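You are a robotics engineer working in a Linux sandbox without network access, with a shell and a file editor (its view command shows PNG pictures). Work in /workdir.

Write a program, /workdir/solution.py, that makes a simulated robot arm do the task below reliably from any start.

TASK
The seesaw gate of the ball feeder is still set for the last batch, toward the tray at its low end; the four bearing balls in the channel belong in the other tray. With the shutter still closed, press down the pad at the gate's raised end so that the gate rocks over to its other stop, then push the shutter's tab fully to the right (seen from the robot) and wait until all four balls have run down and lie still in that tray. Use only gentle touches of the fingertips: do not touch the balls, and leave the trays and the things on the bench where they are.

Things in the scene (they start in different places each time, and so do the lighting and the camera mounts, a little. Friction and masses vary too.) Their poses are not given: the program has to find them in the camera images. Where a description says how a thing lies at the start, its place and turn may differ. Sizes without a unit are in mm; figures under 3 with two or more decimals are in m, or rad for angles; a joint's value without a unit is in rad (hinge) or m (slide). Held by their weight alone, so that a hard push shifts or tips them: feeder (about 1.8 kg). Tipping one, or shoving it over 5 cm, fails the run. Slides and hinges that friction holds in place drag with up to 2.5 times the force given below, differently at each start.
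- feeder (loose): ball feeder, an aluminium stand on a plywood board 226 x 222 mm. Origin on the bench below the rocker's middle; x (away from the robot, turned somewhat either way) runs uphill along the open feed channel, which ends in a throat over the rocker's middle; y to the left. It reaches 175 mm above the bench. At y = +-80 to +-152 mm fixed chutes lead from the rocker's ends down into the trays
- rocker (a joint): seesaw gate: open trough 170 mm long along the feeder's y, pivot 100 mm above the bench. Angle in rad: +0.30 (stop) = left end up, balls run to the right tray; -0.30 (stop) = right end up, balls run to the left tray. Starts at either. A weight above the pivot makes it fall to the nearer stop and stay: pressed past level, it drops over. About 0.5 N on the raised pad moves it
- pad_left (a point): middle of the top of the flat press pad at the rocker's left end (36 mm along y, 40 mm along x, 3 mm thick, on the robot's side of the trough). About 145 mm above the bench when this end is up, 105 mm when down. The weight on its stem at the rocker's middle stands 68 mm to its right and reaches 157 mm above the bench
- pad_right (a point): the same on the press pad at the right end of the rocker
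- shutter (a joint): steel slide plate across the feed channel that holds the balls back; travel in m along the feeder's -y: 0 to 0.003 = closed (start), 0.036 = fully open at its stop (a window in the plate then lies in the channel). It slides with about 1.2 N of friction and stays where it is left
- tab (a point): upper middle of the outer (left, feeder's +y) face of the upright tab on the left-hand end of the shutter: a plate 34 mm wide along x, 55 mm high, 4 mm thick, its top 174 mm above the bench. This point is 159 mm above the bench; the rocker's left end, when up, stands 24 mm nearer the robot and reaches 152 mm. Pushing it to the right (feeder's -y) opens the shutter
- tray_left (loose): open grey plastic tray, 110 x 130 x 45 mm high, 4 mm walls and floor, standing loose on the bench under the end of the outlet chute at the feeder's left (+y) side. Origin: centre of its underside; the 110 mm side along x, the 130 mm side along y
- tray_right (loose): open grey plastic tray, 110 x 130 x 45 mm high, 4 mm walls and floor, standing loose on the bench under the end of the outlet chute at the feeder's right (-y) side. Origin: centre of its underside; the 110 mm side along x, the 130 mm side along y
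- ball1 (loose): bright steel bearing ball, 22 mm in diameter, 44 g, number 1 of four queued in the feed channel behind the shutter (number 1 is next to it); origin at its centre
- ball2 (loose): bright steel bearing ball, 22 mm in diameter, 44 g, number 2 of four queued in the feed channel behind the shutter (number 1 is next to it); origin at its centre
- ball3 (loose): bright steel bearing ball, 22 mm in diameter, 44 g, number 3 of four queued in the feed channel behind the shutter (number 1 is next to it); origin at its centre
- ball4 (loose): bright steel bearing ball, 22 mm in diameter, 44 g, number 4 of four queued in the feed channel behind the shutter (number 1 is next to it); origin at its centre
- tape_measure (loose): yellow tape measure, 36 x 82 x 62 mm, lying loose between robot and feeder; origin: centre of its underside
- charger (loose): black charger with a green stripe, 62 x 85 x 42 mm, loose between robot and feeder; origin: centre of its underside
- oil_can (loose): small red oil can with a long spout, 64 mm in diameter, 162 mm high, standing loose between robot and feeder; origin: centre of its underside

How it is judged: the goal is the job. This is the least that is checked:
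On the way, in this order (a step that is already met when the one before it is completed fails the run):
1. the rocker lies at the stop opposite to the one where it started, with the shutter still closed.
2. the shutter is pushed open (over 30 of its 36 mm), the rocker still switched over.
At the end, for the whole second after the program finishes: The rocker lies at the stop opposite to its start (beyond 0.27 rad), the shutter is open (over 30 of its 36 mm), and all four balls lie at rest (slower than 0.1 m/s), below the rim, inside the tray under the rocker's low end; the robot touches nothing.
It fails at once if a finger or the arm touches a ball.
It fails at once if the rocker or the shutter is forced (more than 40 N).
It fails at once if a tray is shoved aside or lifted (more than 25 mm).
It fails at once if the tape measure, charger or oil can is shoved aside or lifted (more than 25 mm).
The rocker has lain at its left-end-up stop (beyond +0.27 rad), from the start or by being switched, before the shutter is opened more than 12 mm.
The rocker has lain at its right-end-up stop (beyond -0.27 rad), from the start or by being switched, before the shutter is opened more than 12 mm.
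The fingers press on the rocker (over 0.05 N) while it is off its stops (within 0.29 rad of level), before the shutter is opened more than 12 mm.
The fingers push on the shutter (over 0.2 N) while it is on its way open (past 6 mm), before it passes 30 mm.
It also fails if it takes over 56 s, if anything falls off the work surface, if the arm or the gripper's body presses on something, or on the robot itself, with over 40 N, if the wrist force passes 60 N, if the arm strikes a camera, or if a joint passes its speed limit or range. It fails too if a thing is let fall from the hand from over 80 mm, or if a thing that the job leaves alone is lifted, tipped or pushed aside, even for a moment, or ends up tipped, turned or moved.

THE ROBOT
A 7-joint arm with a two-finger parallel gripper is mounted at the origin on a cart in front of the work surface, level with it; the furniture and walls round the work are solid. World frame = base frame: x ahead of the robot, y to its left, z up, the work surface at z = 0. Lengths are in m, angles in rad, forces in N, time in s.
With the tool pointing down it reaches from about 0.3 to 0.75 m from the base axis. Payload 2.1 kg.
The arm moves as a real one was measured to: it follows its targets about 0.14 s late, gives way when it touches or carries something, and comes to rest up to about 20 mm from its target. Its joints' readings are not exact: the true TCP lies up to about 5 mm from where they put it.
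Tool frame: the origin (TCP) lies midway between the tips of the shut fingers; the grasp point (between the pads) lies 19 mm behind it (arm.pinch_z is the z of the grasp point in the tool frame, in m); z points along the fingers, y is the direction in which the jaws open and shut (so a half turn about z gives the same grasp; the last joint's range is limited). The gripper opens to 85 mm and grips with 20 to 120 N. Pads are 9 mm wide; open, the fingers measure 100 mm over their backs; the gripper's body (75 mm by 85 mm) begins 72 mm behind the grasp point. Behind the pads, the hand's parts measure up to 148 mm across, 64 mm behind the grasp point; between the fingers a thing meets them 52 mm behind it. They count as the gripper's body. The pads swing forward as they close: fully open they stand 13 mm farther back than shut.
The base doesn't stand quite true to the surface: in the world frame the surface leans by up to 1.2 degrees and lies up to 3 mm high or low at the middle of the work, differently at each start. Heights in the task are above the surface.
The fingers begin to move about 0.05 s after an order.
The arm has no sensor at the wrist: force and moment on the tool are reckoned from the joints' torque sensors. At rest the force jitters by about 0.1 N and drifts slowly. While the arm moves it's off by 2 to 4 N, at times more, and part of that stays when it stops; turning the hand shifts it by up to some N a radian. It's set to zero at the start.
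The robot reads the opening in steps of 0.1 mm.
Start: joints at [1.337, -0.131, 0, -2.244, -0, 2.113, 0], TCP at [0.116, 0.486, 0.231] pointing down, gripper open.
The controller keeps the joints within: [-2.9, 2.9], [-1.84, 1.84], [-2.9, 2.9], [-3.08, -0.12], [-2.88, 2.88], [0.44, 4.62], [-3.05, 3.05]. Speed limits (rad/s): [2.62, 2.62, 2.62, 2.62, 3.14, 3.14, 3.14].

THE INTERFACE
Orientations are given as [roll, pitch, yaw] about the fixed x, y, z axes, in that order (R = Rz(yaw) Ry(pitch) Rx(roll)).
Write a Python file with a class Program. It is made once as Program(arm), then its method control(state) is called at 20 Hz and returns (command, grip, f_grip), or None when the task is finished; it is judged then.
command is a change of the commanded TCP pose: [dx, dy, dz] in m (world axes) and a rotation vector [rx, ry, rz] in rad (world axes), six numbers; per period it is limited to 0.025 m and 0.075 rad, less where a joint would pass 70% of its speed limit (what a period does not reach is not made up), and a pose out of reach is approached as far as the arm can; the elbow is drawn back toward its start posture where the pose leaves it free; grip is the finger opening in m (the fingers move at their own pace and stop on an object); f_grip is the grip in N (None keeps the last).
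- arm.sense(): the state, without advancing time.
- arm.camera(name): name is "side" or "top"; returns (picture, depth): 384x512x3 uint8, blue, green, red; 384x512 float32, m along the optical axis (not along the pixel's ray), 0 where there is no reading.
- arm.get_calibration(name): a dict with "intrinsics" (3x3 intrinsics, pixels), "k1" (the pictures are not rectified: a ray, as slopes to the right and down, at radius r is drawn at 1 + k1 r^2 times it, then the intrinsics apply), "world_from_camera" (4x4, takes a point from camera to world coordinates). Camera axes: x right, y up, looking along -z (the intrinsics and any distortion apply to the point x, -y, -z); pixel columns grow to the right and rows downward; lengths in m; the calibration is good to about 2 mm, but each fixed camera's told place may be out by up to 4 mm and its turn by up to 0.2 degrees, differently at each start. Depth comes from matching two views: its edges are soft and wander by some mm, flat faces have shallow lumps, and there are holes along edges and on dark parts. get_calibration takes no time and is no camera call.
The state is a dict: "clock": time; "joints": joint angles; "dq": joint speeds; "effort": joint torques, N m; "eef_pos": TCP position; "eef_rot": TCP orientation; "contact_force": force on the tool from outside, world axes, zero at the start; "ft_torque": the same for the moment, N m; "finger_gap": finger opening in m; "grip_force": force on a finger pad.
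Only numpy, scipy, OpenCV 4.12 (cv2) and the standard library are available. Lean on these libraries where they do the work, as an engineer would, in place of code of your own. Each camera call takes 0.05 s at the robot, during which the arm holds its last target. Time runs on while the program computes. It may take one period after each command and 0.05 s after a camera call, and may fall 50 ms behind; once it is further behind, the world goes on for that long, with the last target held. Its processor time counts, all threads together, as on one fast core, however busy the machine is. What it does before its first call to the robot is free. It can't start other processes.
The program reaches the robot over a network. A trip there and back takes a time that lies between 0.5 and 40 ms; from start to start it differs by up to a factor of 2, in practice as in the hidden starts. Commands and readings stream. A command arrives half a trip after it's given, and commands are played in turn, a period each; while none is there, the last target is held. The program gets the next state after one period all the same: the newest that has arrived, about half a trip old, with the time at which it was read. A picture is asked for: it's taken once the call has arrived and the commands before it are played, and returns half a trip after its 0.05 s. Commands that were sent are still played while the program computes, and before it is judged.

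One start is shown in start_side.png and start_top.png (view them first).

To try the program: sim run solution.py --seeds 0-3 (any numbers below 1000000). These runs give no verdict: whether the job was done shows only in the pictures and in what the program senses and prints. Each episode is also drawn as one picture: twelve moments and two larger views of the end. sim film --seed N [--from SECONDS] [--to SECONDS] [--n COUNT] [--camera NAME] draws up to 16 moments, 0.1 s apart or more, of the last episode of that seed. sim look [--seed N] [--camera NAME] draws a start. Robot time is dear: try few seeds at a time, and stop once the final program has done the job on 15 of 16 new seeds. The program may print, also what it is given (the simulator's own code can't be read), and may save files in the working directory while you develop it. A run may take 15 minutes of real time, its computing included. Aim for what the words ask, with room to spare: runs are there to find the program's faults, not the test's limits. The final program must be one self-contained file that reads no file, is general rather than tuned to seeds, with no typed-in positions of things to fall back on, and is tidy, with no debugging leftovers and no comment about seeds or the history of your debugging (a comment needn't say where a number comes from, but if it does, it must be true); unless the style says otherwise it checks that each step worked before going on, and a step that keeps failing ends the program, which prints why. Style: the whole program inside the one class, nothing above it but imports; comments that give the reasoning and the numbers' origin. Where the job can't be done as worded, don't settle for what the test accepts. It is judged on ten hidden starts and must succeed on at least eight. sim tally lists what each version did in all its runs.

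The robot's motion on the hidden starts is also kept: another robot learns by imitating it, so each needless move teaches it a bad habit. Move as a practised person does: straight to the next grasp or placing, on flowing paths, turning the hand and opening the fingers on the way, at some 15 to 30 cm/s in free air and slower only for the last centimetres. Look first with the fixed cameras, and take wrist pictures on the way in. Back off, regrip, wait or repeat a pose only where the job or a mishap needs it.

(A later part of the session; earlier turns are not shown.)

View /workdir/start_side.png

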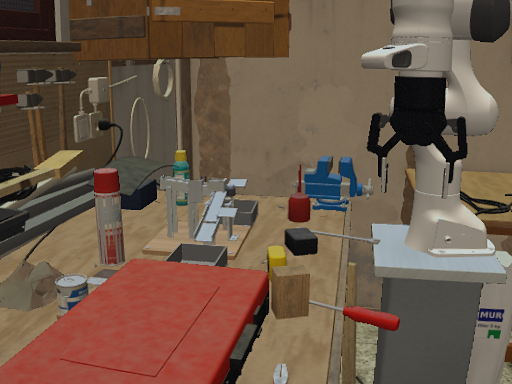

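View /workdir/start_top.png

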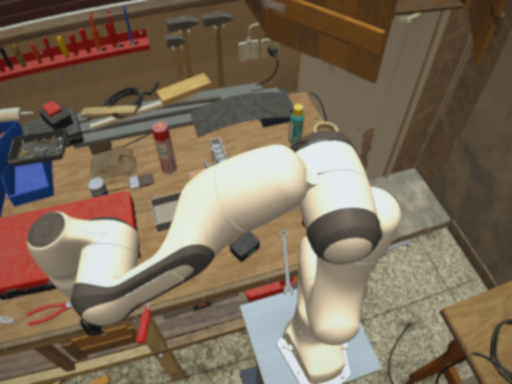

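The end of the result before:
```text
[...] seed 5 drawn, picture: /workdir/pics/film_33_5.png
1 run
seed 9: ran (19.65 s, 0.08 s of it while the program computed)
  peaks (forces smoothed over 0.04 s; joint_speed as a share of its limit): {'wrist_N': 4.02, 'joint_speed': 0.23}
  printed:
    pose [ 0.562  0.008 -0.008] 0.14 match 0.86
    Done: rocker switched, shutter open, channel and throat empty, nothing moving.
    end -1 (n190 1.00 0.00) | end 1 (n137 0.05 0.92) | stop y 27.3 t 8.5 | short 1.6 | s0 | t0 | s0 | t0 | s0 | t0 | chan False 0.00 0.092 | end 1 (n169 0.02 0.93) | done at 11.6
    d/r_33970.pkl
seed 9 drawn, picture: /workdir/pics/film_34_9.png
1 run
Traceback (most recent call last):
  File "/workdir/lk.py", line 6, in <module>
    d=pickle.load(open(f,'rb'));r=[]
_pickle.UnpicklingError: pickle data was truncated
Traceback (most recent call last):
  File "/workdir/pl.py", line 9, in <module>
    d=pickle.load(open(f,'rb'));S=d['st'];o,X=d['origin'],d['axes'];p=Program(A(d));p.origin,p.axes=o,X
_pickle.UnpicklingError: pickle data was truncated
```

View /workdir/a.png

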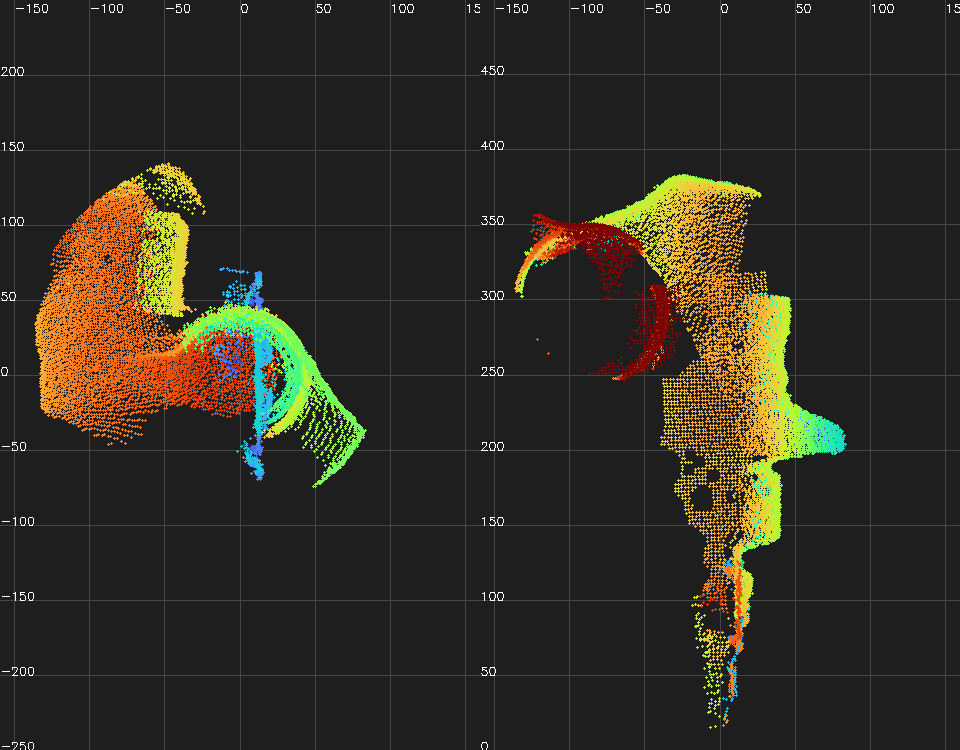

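```bash
cd /workdir; python3 -c "
import cv2,numpy as np
r=[cv2.resize(cv2.imread('pics/film_%s.png'%n)[675+130:675+290,200:400],None,fx=3,fy=3,interpolation=cv2.INTER_CUBIC) for n in ('30_4','32_0','32_1','33_5','34_9')]
cv2.imwrite('a.png',np.vstack([np.hstack(r[:3]),np.hstack(r[3:]+[r[0]*0])]))"; cat solution.py
```

View /workdir/a.png

```text
import cv2
import numpy as np
from scipy import ndimage
from scipy.optimize import least_squares
from scipy.spatial import cKDTree
from scipy.spatial.transform import Rotation


class Program:
    """Switch the ball feeder's rocker, push its shutter open and wait for the balls.

    The feeder is found by fitting a model of its left-facing surfaces to the side camera's
    depth (at the start the arm hides it from the top camera). Both touches are made with the
    shut fingertips, pointing down, so the hand turns only once, on the way in. "Local"
    points are in the feeder's frame. Sizes that the task does not give were measured in
    depth pictures of the feeder.
    """

    DT = 0.05
    LAG = 0.2           # s from a target to the reading that shows it: arm and network
    ACCEL = 0.45        # m/s^2; the soft arm cuts corners and overshoots when hurried
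    CLEAR = 0.210       # tip height for crossing the feeder, which is 175 mm high

    # The pad's middle is 38 mm in front of the pivot, and swings from y = 57 to 73 mm.
    PAD_X, PAD_Y = -0.039, 0.064
    # The pad is level at 125 mm and meets its stop near 109 mm under the tip's inner edge.
    # Half way between, the rocker drops over by itself and the finger never meets the stop.
    PRESS_Z = 0.117
    # Middle of the tab, 13 mm below its top, where only the slim end of the finger touches.
    TAB_X, TAB_Z = 0.042, 0.161
    TAB_OPEN_Y = 0.021                  # the tab's outer face with the shutter at its stop
    STOP_Y = TAB_OPEN_Y + 0.0065        # the TCP then, a fingertip's thickness further left
    READY_Y = STOP_Y + 0.036 + 0.014    # before the push: the travel and room for errors

    PUSH_SPEED = 0.055                  # m/s; see push_tab
    # Drawn up, back and a little right, neither hand nor elbow hides the channel from the top
    # camera. Farther right or forward, the wrist would near the wall cabinet's open door.
    WATCH = (-0.010, -0.040, 0.265)

    class Failed(Exception):
        """A step did not work and the job cannot go on."""

    def __init__(self, arm):
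        self.arm = arm
        self.model = np.vstack([
            self.face((27, 56, 123), (32, 0, 0), (0, 0, 46)),       # tab, shutter closed
            self.face((-17, 14.5, 138), (43, 0, 0), (0, 0, 24)),    # throat's left wall
            self.face((62, 14.5, 135), (79, 0, 8), (0, 0, 19)),     # channel's left wall
            self.face((65, 15, 50), (8, 0, 0), (0, 0, 85)),         # its two left legs
            self.face((118, 15, 50), (8, 0, 0), (0, 0, 90)),
            self.face((-20, 84, 76), (40, 0, 0), (0, 61, -16)),     # left chute's floor
            self.face((-20, 84, 76), (0, 0, 12), (0, 61, -16)),     # and its two walls
            self.face((20, 84, 76), (0, 0, 12), (0, 61, -16))])
        self.tree = cKDTree(self.model)
        self.cameras = {name: self.camera_model(name) for name in ("side", "top")}
        self.steps = self.job()

    def control(self, state):
        self.state = state
        try:
            return next(self.steps, None)
        except self.Failed as why:
            print("Stopped:", why)
            return None

    # ------------------------------------------------------------------ the job

    def job(self):
        side = self.survey()
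        self.target = self.state["eef_pos"].copy()
        self.attitude = Rotation.from_euler("xyz", self.state["eef_rot"])
        self.bias = np.zeros(3)
        self.restart_path()
        yield from self.switch_rocker(side)
        yield from self.open_shutter()
        yield from self.run_balls_down(side)
        if self.raised_end(self.depth(2)) != -side:
            raise self.Failed("the rocker is no longer seen at its new stop")
        print("Done: rocker switched, shutter open, channel and throat empty, nothing moving.")

    def survey(self):
        """Find the feeder; return the rocker's raised end, +1 for left and -1 for right."""
        for _ in range(3):
            depth = self.depth(3)
            # A right fit finds about 80% of the model: the rest is hidden or lost at edges.
            if self.locate(depth) > 0.55 and (side := self.raised_end(depth)):
                return side
        raise self.Failed("the side camera does not show the feeder and its rocker clearly")

    def switch_rocker(self, side):
        """Press the raised pad and go on to the tab, where the camera checks the rocker."""
        x, y = self.PAD_X, side * self.PAD_Y
        # Jaws along the feeder's y: the flat back of a finger then faces the tab.
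        down = Rotation.from_euler("xyz", [np.pi, 0, self.yaw])
        if side > 0:    # the left end is down now, so the way round the tab can stay low
            to_tab = [((x, y + 0.004, 0.175), 0.20, 0.035),
                      ((self.TAB_X, 0.098, self.TAB_Z + 0.004), 0.18, 0.025)]
        else:           # over the throat and the tab, and down on its outer side
            to_tab = [((x, y, self.CLEAR), 0.20, 0.045),
                      ((self.TAB_X, 0.092, self.CLEAR), 0.25, 0.035),
                      ((self.TAB_X, 0.092, self.TAB_Z), 0.15, 0.014)]
        to_tab.append(((self.TAB_X, self.READY_Y, self.TAB_Z), 0.06, 0))

        lift = []
        for press_z in self.PRESS_Z - np.array([0, 0.006, 0.012]):
            yield from self.glide(lift + [((x, y, self.CLEAR + 0.015), 0.28, 0.055),
                                          ((x, y, 0.158), 0.12, 0),
                                          ((x, y, press_z), 0.05, 0)], down)
            yield from self.finish_stroke(press_z)
            yield from self.glide(to_tab, end_speed=self.PUSH_SPEED)
            if any(self.raised_end(self.depth(1)) == -side for _ in range(3)):
                return
            self.speed = 0.0
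            lift = [((self.TAB_X, self.READY_Y + 0.01, self.CLEAR + 0.015), 0.15, 0.02)]
        raise self.Failed("the rocker did not go over in three presses; shutter left closed")

    def open_shutter(self):
        """Push the tab to its stop, lift away and check the tab's place with the camera."""
        x, z = self.TAB_X, self.TAB_Z
        stop, doubt = self.STOP_Y, 0.008        # the camera's and the arm's errors together
        for attempt in range(3):
            if attempt:
                yield from self.glide([((x, self.READY_Y + 0.01, self.CLEAR + 0.01), 0.20, 0.03),
                                       ((x, self.READY_Y + 0.01, z), 0.12, 0.01),
                                       ((x, self.READY_Y, z), 0.06, 0)], end_speed=self.PUSH_SPEED)
            yield from self.push_tab(stop, doubt)
            reached = self.tip()[1]
            yield from self.glide([((x, reached + 0.014, z + 0.01), 0.08, 0.015),
                                   ((x, reached + 0.010, 0.225), 0.20, 0.025),
                                   (self.WATCH, 0.20, 0)])
            shortfall = self.shutter_shortfall(self.depth(3))
            if shortfall < 0.0055:              # the depth is good to about 3 mm
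                return
            stop, doubt = reached - shortfall, 0.003
        raise self.Failed("the shutter did not reach its stop in three pushes")

    def push_tab(self, stop, doubt):
        """Slide the tab right until the tip is stopped, within `doubt` of y = `stop`.

        The stroke is brisk, because balls let through a slowly opening window tend to bridge
        in the throat. But the shutter drags with up to 3 N and the whole feeder slides at not
        much more, so the stroke fades out at the stop and is let go as soon as the stop is
        felt. Once on the tab it is not steered sideways, which would drag the feeder along.
        """
        right, speed = -self.axes[:, 1], self.PUSH_SPEED
        for y in np.arange(self.READY_Y, self.STOP_Y, -speed * self.DT)[1:]:
            if self.tip()[1] < self.STOP_Y + 0.040:     # about to touch
                break
            yield self.step(self.world((self.TAB_X, y, self.TAB_Z)))

        places, forces = [], []
        while self.tip()[1] > stop - doubt:
            self.target = self.target + right * speed * self.DT
            yield np.r_[right * speed * self.DT, 0, 0, 0], 0.0, None
            places.append(self.tip()[1])
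            # The force reading is some N off, so it is only compared with its earlier values.
            forces.append(-self.state["contact_force"] @ right)
            if forces[-1] > forces[0] + 12 or len(places) > 100:
                raise self.Failed("the shutter is blocked")
            if places[-1] < stop + 0.012:       # the tip runs on for LAG, which makes 11 mm
                speed = 0.015
            if places[-1] < stop + doubt and len(places) > 3:
                # Friction in the joints may halt the tip too, but briefly and without force.
                bumped = places[-2] - places[-1] < 0.0003 and forces[-1] > np.median(forces[-10:-2]) + 1
                if bumped or places[-4] - places[-1] < 0.0004:
                    break
        lead = self.target - self.state["eef_pos"]
        self.bias = lead - right * (lead @ right)       # drop only the part that pushes
        self.restart_path()

    def run_balls_down(self, side):
        """Wait for the balls; if they bridge in the throat, rock the gate a little under them."""
        for nudge in range(4):
            if nudge:
                print("Balls are stuck in the throat; nudging the gate.")
                yield from self.nudge_gate(-side, 0.141 - 0.002 * nudge)
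            stuck = self.balls_left(*(yield from self.wait_until_still(side)))
            if stuck is None:
                raise self.Failed("the arm hides the channel, so it can't be checked for balls")
            if not stuck:
                return
        raise self.Failed("balls are still stuck in the feeder after three nudges")

    def nudge_gate(self, end, low):
        """Dip the raised pad, well short of level, and let it fall back to its stop."""
        x, y = self.PAD_X, end * self.PAD_Y
        yield from self.glide([((x, y, self.CLEAR), 0.20, 0.03), ((x, y, 0.162), 0.10, 0), ((x, y, low), 0.04, 0)])
        yield from self.finish_stroke(low)
        yield from self.glide([((x, y, 0.235), 0.20, 0.04), (self.WATCH, 0.20, 0)])

    def finish_stroke(self, low):
        """The tip trails its target: give it up to 0.6 s to come down to this height."""
        for _ in range(12):
            if self.tip()[2] < low + 0.003:
                return
            yield self.step(self.point)

    def wait_until_still(self, side):
        """Hold still until nothing moves on the balls' way; return the top camera's last frame."""
        # The way: along the rocker and the chute on the pressed side, and into the tray.
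        way = np.array([(x, side * y, z) for x in (-0.065, 0.065) for y in (0, 0.28) for z in (0, 0.11)])
        deadline = self.state["clock"] + 8
        before, quiet = None, 0
        while self.state["clock"] < deadline:
            for _ in range(4):
                yield np.zeros(6), 0.0, None
            now = {name: self.arm.camera(name) for name in self.cameras}
            if before:
                moving = any(self.motion(name, before[name], now[name], way) for name in now)
                quiet = 0 if moving else quiet + 1
            before = now
            # About a second of quiet, since the arm and the tray's walls hide part of the way.
            if quiet == 3:
                return now["top"]
        raise self.Failed("the balls do not come to rest")

    # ------------------------------------------------------------------ seeing

    @staticmethod
    def face(corner, u, v):
        """Points (m) 2 mm apart on the parallelogram with this corner and these edges (mm)."""
        a, b = (np.linspace(0, 1, int(np.linalg.norm(edge) / 2) + 1) for edge in (u, v))
        return (corner + a[:, None, None] * u + b[:, None] * v).reshape(-1, 3) / 1000

    @staticmethod
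    def turn(yaw):
        return Rotation.from_euler("z", yaw).as_matrix()

    def camera_model(self, name):
        """A camera in OpenCV's convention, with each pixel's world ray per metre of depth."""
        cal = self.arm.get_calibration(name)
        lens = cal["intrinsics"], np.array([cal["k1"], 0, 0, 0])
        axes = cal["world_from_camera"][:3, :3] * [1, -1, -1]
        pixels = np.dstack(np.meshgrid(np.arange(512.0), np.arange(384.0))).reshape(-1, 1, 2)
        slopes = cv2.undistortPoints(pixels, *lens).reshape(384, 512, 2)
        return {"lens": lens, "axes": axes, "eye": cal["world_from_camera"][:3, 3],
                "rays": np.dstack([slopes, np.ones((384, 512))]) @ axes.T}

    def project(self, name, local):
        """Pixels (rows, columns) and depths at which a camera would see local points."""
        camera = self.cameras[name]
        seen = (self.origin + local @ self.axes.T - camera["eye"]) @ camera["axes"]
        uv = cv2.projectPoints(seen, np.zeros(3), np.zeros(3), *camera["lens"])[0]
        u, v = np.clip(np.rint(uv.reshape(-1, 2)).astype(int), 0, [511, 383]).T
        return (v, u), seen[:, 2]

    def depth(self, frames):
        """The side camera's depth, averaged over the frames that have a reading."""
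        stack = np.stack([self.arm.camera("side")[1] for _ in range(frames)])
        self.state = self.arm.sense()       # the arm has moved on meanwhile
        return stack.sum(0) / np.maximum((stack > 0).sum(0), 1).astype(np.float32)

    def locate(self, depth):
        """Fit the feeder's pose; return the share of the model that the picture confirms."""
        # Pixels at a jump in depth hang in the air between two things: leave them out.
        solid = (depth > 0) & (cv2.morphologyEx(depth, cv2.MORPH_GRADIENT, np.ones((3, 3))) < 0.03)
        points = self.cameras["side"]["eye"] + self.cameras["side"]["rays"][solid] * depth[solid, None]
        # The bench within the arm's reach, with room round it for the feeder's own size.
        low, high = np.array([0.2, -0.4, 0.0]), np.array([0.95, 0.45, 0.2])
        points = points[np.all((points[:, :2] > low[:2]) & (points[:, :2] < high[:2]), axis=1)]

        # Level the points on the bench, which leans.
        bench = points[(abs(points[:, 2]) < 0.02) & (points[:, 0] < 0.75)][::4]
        design = np.c_[bench[:, :2], np.ones(len(bench))]
        plane = np.zeros(3)
        for scale in (0.004, 0.001):
            plane = least_squares(lambda c: design @ c - bench[:, 2], plane, lambda c: design,
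                                  loss="cauchy", f_scale=scale).x
        lean = Rotation.from_rotvec([plane[1], -plane[0], 0]).as_matrix()
        points = (points - [0, 0, plane[2]]) @ lean
        points = points[(points[:, 2] > 0.05) & (points[:, 2] < 0.18)]    # the model's heights

        # Coarse: slide the model over an occupancy grid, at every place and turn.
        cell = 0.005
        grid = np.zeros(((high - low) / cell).astype(int) + 8, np.float32)
        grid[tuple(np.rint((points - low) / cell).astype(int).T)] = 1
        grid = ndimage.maximum_filter(grid, 3) + ndimage.uniform_filter(grid, 3)
        grid = np.ascontiguousarray(grid.transpose(2, 0, 1))
        first, span = np.array([26, 40]), (78, 84)      # cells: x 0.33 to 0.72, y -0.2 to 0.22
        best = -1
        for yaw in np.arange(-0.6, 0.61, 0.05):
            cells = np.rint(self.model[::17] @ self.turn(yaw).T / cell).astype(int) + [*first, 0]
            score = sum(grid[k, i:i + span[0], j:j + span[1]] for i, j, k in cells)
            if score.max() > best:
                best = score.max()
                pose = np.r_[low[:2] + (first + np.unravel_index(score.argmax(), span)) * cell, yaw]

        # Fine: bring the points that lie near the model onto it.
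        def local(p, cloud):
            return (cloud - [p[0], p[1], 0]) @ self.turn(p[2])

        near = points[np.isfinite(self.tree.query(local(pose, points), distance_upper_bound=0.012)[0])]
        if len(near) < 100:
            return 0.0
        pose = pose + least_squares(lambda d: self.tree.query(local(pose + d, near))[0], np.zeros(3),
                                    loss="cauchy", f_scale=0.003, x_scale=[0.01, 0.01, 0.1], ftol=1e-4).x
        self.origin = lean @ [pose[0], pose[1], 0] + [0, 0, plane[2]]
        self.axes, self.yaw = lean @ self.turn(pose[2]), pose[2]
        # The bench is within 3 mm of z = 0 and the camera is less sure than that, so most of
        # the height at which it sees the bench is its own error: the arm does not follow it.
        self.base = self.origin * [1, 1, 0.3]
        return np.mean(cKDTree(local(pose, near)).query(self.model[::5])[0] < 0.006)

    def beyond(self, depth, local):
        """How far behind the local points the side camera's readings lie, holes left out."""
        at, expected = self.project("side", local)
        return (depth[at] - expected)[depth[at] > 0]

    def raised_end(self, depth):
        """+1 if the rocker's left end is up, -1 if its right end is, 0 if it is unclear.

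        Look at where the trough's floor lies when the left end is down. Either it is there
        (or its pad just in front of it), or the camera sees through under the raised end.
        """
        gap = self.beyond(depth, self.face((-9, 35, 98), (18, 0, 0), (0, 35, -11)))
        if len(gap) < 30:
            return 0
        if np.mean((gap > -0.06) & (gap < 0.012)) > 0.7:
            return -1
        return 1 if np.mean(gap > 0.02) > 0.6 else 0

    def shutter_shortfall(self, depth):
        """How far the tab stands from its stop. The camera looks nearly along its travel."""
        gap = self.beyond(depth, self.face((36, 1000 * self.TAB_OPEN_Y, 145), (16, 0, 0), (0, 0, 18)))
        if not len(gap):
            raise self.Failed("the side camera does not show the shutter's tab")
        return -np.median(gap)

    def balls_left(self, picture, depth):
        """Whether the top camera shows a ball in the channel or throat; None if it can't see.

        The bare floor is evenly lit from the throat's front wall to the channel's end, but
        for the shutter's edge across it; balls mottle it. The two cameras disagree by about a
        centimetre, so a band with a gap for that edge is tried all round the expected place.
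        """
        band = np.array([(x, y, 0) for x in np.r_[-42:-7:2, 9:70:3] for y in (-3, 0, 3)])
        shifts = np.array([(x, y, 0) for x in range(42, 80, 2) for y in range(-14, 15, 2)])
        floor = (shifts[:, None] + band).reshape(-1, 3) / 1000
        floor[:, 2] = 0.135 + 0.09 * floor[:, 0]
        at, expected = self.project("top", floor)
        grey = picture[at].mean(axis=1).reshape(len(shifts), -1)
        gap = np.where(depth[at] > 0, depth[at] - expected, 0).reshape(grey.shape)
        hidden = gap.min(axis=1) < -0.06                # behind the arm
        on_channel = np.median(gap, axis=1) < 0.04      # not on the bench beside it
        mottle = (np.ptp(grey, axis=1) / grey.mean(axis=1))[on_channel & ~hidden]
        if mottle.min(initial=1) < 0.18:    # measured: under 0.1 when empty, 0.3 when jammed
            return False
        return None if hidden.mean() > 0.2 else True

    def motion(self, name, before, now, corners):
        """Whether anything changed between two frames within a box, leaving out the arm."""
        (rows, columns), far = self.project(name, corners)
        watched = np.zeros((384, 512), np.uint8)
        cv2.fillConvexPoly(watched, cv2.convexHull(np.c_[columns, rows].astype(np.int32)), 1)
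        in_front = ((now[1] > 0) & (now[1] < far.min() - 0.1)).astype(np.uint8)
        watched[cv2.dilate(in_front, np.ones((15, 15))) > 0] = 0
        change = cv2.blur(now[0].mean(axis=2) - before[0].mean(axis=2), (3, 3))
        return abs(change[watched > 0]).max(initial=0) > 8      # grey levels; noise gives about 2

    # ------------------------------------------------------------------ moving

    def world(self, local):
        return self.base + self.axes @ local

    def tip(self):
        return (self.state["eef_pos"] - self.base) @ self.axes

    def restart_path(self):
        """Let the next path begin at rest where the tip really is."""
        self.point = self.state["eef_pos"].copy()
        self.trail = [np.r_[self.state["clock"] - self.DT, self.point]]
        self.error, self.speed = np.zeros(3), 0.0

    def step(self, point, attitude=None):
        """One period's command toward a world point, with the fingers shut.

        Friction leaves the arm many mm off its target, so the target is corrected (PID) by
        how far the tip is from where the path was LAG ago. The integral rests at
        speed, where the error is mostly lag and would only be paid back as overshoot.
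        """
        if np.linalg.norm(self.state["contact_force"]) > 25:    # the touches take about 5 N
            raise self.Failed("the hand met something hard")
        velocity, self.point = (point - self.point) / self.DT, point
        self.trail = self.trail[-8:] + [np.r_[self.state["clock"], point]]
        times, *coordinates = np.transpose(self.trail)
        due = np.array([np.interp(self.state["clock"] - self.LAG, times, c) for c in coordinates])
        error = due - self.state["eef_pos"]
        recent_speed = np.linalg.norm(point - due) / self.LAG
        self.bias = np.clip(self.bias + 0.12 * error / (1 + (recent_speed / 0.08) ** 2), -0.02, 0.02)
        # Up and down, friction holds the arm back by about 4 mm either way.
        drag = [0, 0, 0.004 * np.tanh(velocity[2] / 0.03)]
        wanted = point + drag + self.bias + 0.6 * error + 1.0 * (error - self.error)
        move = wanted - self.target
        move *= min(1, 0.024 / (np.linalg.norm(move) + 1e-9))
        spin = np.zeros(3)
        if attitude is not None:
            spin, self.attitude = (attitude * self.attitude.inv()).as_rotvec(), attitude
        self.target, self.error = self.target + move, error
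        return np.r_[move, spin], 0.0, 20.0

    def glide(self, legs, attitude=None, end_speed=0.0):
        """Flow along legs (local corner, top speed, rounding), turning the hand on the way."""
        corners = [self.point] + [self.world(leg[0]) for leg in legs]
        path, cap = [corners[0]], [self.speed]
        for i, (_, speed, rounding) in enumerate(legs, 1):
            corner = enter = corners[i]
            if rounding:
                enter, leave = (corner + (c - corner) * min(rounding / np.linalg.norm(c - corner), 1)
                                for c in (path[-1], corners[i + 1]))
            path += list(np.linspace(path[-1], enter, int(np.linalg.norm(enter - path[-1]) / 0.001) + 1)[1:])
            if rounding:    # a quadratic Bezier curve in place of the corner
                t = np.linspace(0, 1, 40)[1:, None]
                path += list((1 - t) ** 2 * enter + 2 * t * (1 - t) * corner + t ** 2 * leave)
            cap += [speed] * (len(path) - len(cap))

        # The fastest speeds that keep within the caps and the acceleration, in bends too.
        path, cap = np.array(path), np.array(cap)
        chords = np.diff(path, axis=0)
        ds = np.linalg.norm(chords, axis=1)
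        bend = np.linalg.norm(np.diff(chords / ds[:, None], axis=0), axis=1) / ds[1:]
        cap[1:-1] = np.minimum(cap[1:-1], np.sqrt(1.4 * self.ACCEL / (bend + 1e-9)))
        cap[-1] = end_speed
        s = np.r_[0, np.cumsum(ds)]
        v = np.sqrt(np.min(cap ** 2 + 2 * self.ACCEL * abs(s[:, None] - s), axis=1))
        times = np.r_[0, np.cumsum(2 * ds / (v[1:] + v[:-1]))]

        start = self.attitude
        spin = np.zeros(3) if attitude is None else (attitude * start.inv()).as_rotvec()
        for t in np.linspace(0, times[-1], int(np.ceil(times[-1] / self.DT)) + 1)[1:]:
            # The turn is over at 60% of the time, before the tip comes down among things.
            share = (1 - np.cos(np.pi * min(t / (0.6 * times[-1]), 1))) / 2
            yield self.step(np.array([np.interp(t, times, c) for c in path.T]),
                            Rotation.from_rotvec(share * spin) * start)
        self.speed = end_speed
```

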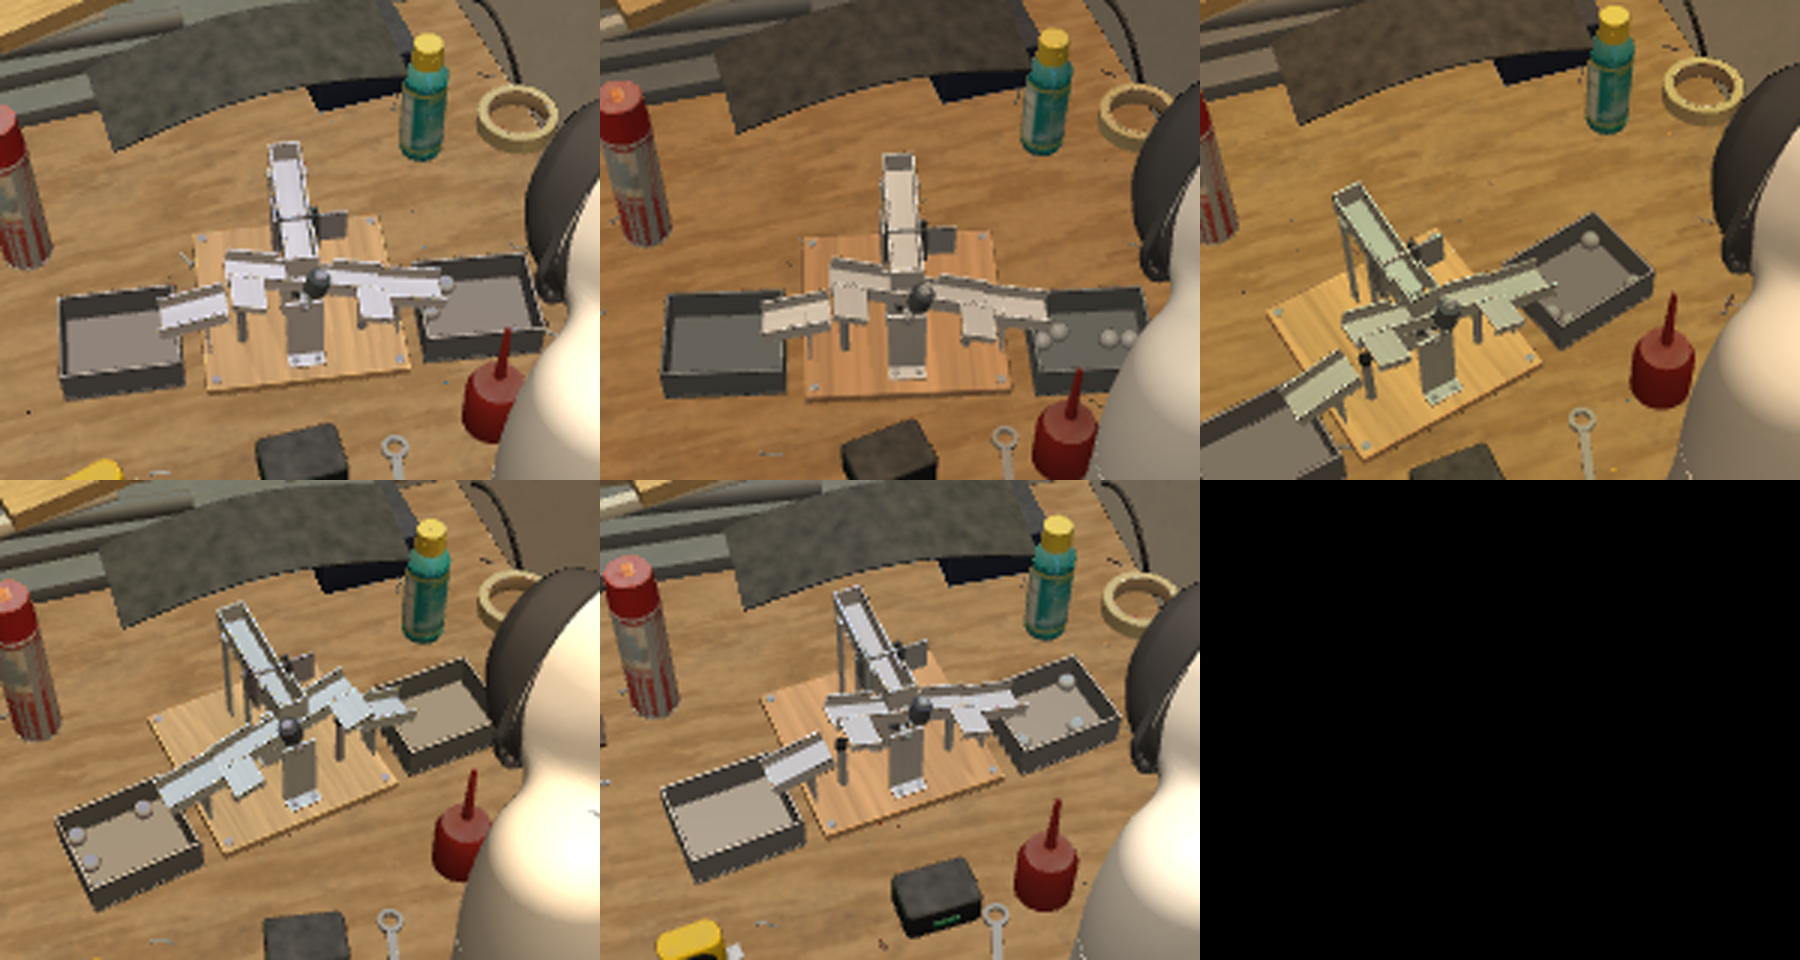

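```bash
cd /workdir; cat > ed7.py <<'E'
s=open('solution.py').read()
def rep(a,b):
    global s
    assert s.count(a)==1,a
    s=s.replace(a,b)
rep("0.141 - 0.002 * nudge)","0.139 - 0.002 * nudge)    # a little deeper each time")
rep("drops over by itself and the finger never meets the stop.","drops over by itself and the finger stays off the stop.")
rep("room for errors\n\n    PUSH_SPEED = 0.055                  # m/s; see push_tab\n","room for errors\n    PUSH_SPEED = 0.055                  # m/s; see push_tab\n\n")
rep("# the left end is down now, so","# the left end is down after the press, so")
rep('''            self.speed = 0.0
            lift''','''            print("The rocker has not gone over.")
            self.speed = 0.0
            lift''')
rep('''            stop, doubt = reached''','''            print(f"The shutter stands {1000 * shortfall:.0f} mm short of its stop.")
            stop, doubt = reached''')
rep('''0.20, 0.03), ((x, y, 0.162), 0.10, 0), ((x, y, low), 0.04, 0)])''','''0.20, 0.03),
                               ((x, y, 0.162), 0.10, 0),
                               ((x, y, low), 0.04, 0)])''')
rep('''LAG ago. The integral rests at
        speed, where the error''','''LAG ago. The integral rests at speed,
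        where the error''')
rep('''            path += list(np.linspace(path[-1], enter, int(np.linalg.norm(enter - path[-1]) / 0.001) + 1)[1:])
''','''            millimetres = int(1000 * np.linalg.norm(enter - path[-1]))
            path += list(np.linspace(path[-1], enter, millimetres + 1)[1:])
''')
rep('''        # Coarse: slide the model over an occupancy grid, at every place and turn.
''','''        # Coarse: slide the model over an occupancy grid, at every place and turn in reach.
''')
open('solution.py','w').write(s)
E
python3 ed7.py; sim run solution.py --seeds 100-107
```

```text
seed 100: ran (12.62 s, 0.08 s of it while the program computed)
  peaks (forces smoothed over 0.04 s; joint_speed as a share of its limit): {'wrist_N': 3.88, 'joint_speed': 0.28}
  printed:
    Done: rocker switched, shutter open, channel and throat empty, nothing moving.
seed 101: ran (11.21 s, 0.13 s of it while the program computed)
  peaks (forces smoothed over 0.04 s; joint_speed as a share of its limit): {'wrist_N': 3.79, 'joint_speed': 0.23}
  printed:
    Done: rocker switched, shutter open, channel and throat empty, nothing moving.
seed 102: ran (11.45 s, 0.15 s of it while the program computed)
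  peaks (forces smoothed over 0.04 s; joint_speed as a share of its limit): {'wrist_N': 3.58, 'joint_speed': 0.26}
  printed:
    Done: rocker switched, shutter open, channel and throat empty, nothing moving.
seed 103: ran (11.32 s, 0.15 s of it while the program computed)
  peaks (forces smoothed over 0.04 s; joint_speed as a share of its limit): {'wrist_N': 4.38, 'joint_speed': 0.23}
  printed:
    Done: rocker switched, shutter open, channel and throat empty, nothing moving.
seed 104: ran (11.39 s, 0.05 s of it while the program computed)
  peaks (forces smoothed over 0.04 s; joint_speed as a share of its limit): {'wrist_N': 3.78, 'joint_speed': 0.25}
  printed:
    Done: rocker switched, shutter open, channel and throat empty, nothing moving.
seed 105: ran (12.36 s, 0.18 s of it while the program computed)
  peaks (forces smoothed over 0.04 s; joint_speed as a share of its limit): {'wrist_N': 3.85, 'joint_speed': 0.22}
  printed:
    Done: rocker switched, shutter open, channel and throat empty, nothing moving.
seed 106: ran (11.44 s, 0.06 s of it while the program computed)
  peaks (forces smoothed over 0.04 s; joint_speed as a share of its limit): {'wrist_N': 3.25, 'joint_speed': 0.24}
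  printed:
    Done: rocker switched, shutter open, channel and throat empty, nothing moving.
seed 107: ran (11.56 s, 0.07 s of it while the program computed)
  peaks (forces smoothed over 0.04 s; joint_speed as a share of its limit): {'wrist_N': 3.62, 'joint_speed': 0.23}
  printed:
    Done: rocker switched, shutter open, channel and throat empty, nothing moving.
seed 100 drawn, picture: /workdir/pics/film_42_100.png
seed 101 drawn, picture: /workdir/pics/film_42_101.png
seed 102 drawn, picture: /workdir/pics/film_42_102.png
seed 103 drawn, picture: /workdir/pics/film_42_103.png
seed 104 drawn, picture: /workdir/pics/film_42_104.png
seed 105 drawn, picture: /workdir/pics/film_42_105.png
seed 106 drawn, picture: /workdir/pics/film_42_106.png
seed 107 drawn, picture: /workdir/pics/film_42_107.png
8 run
```

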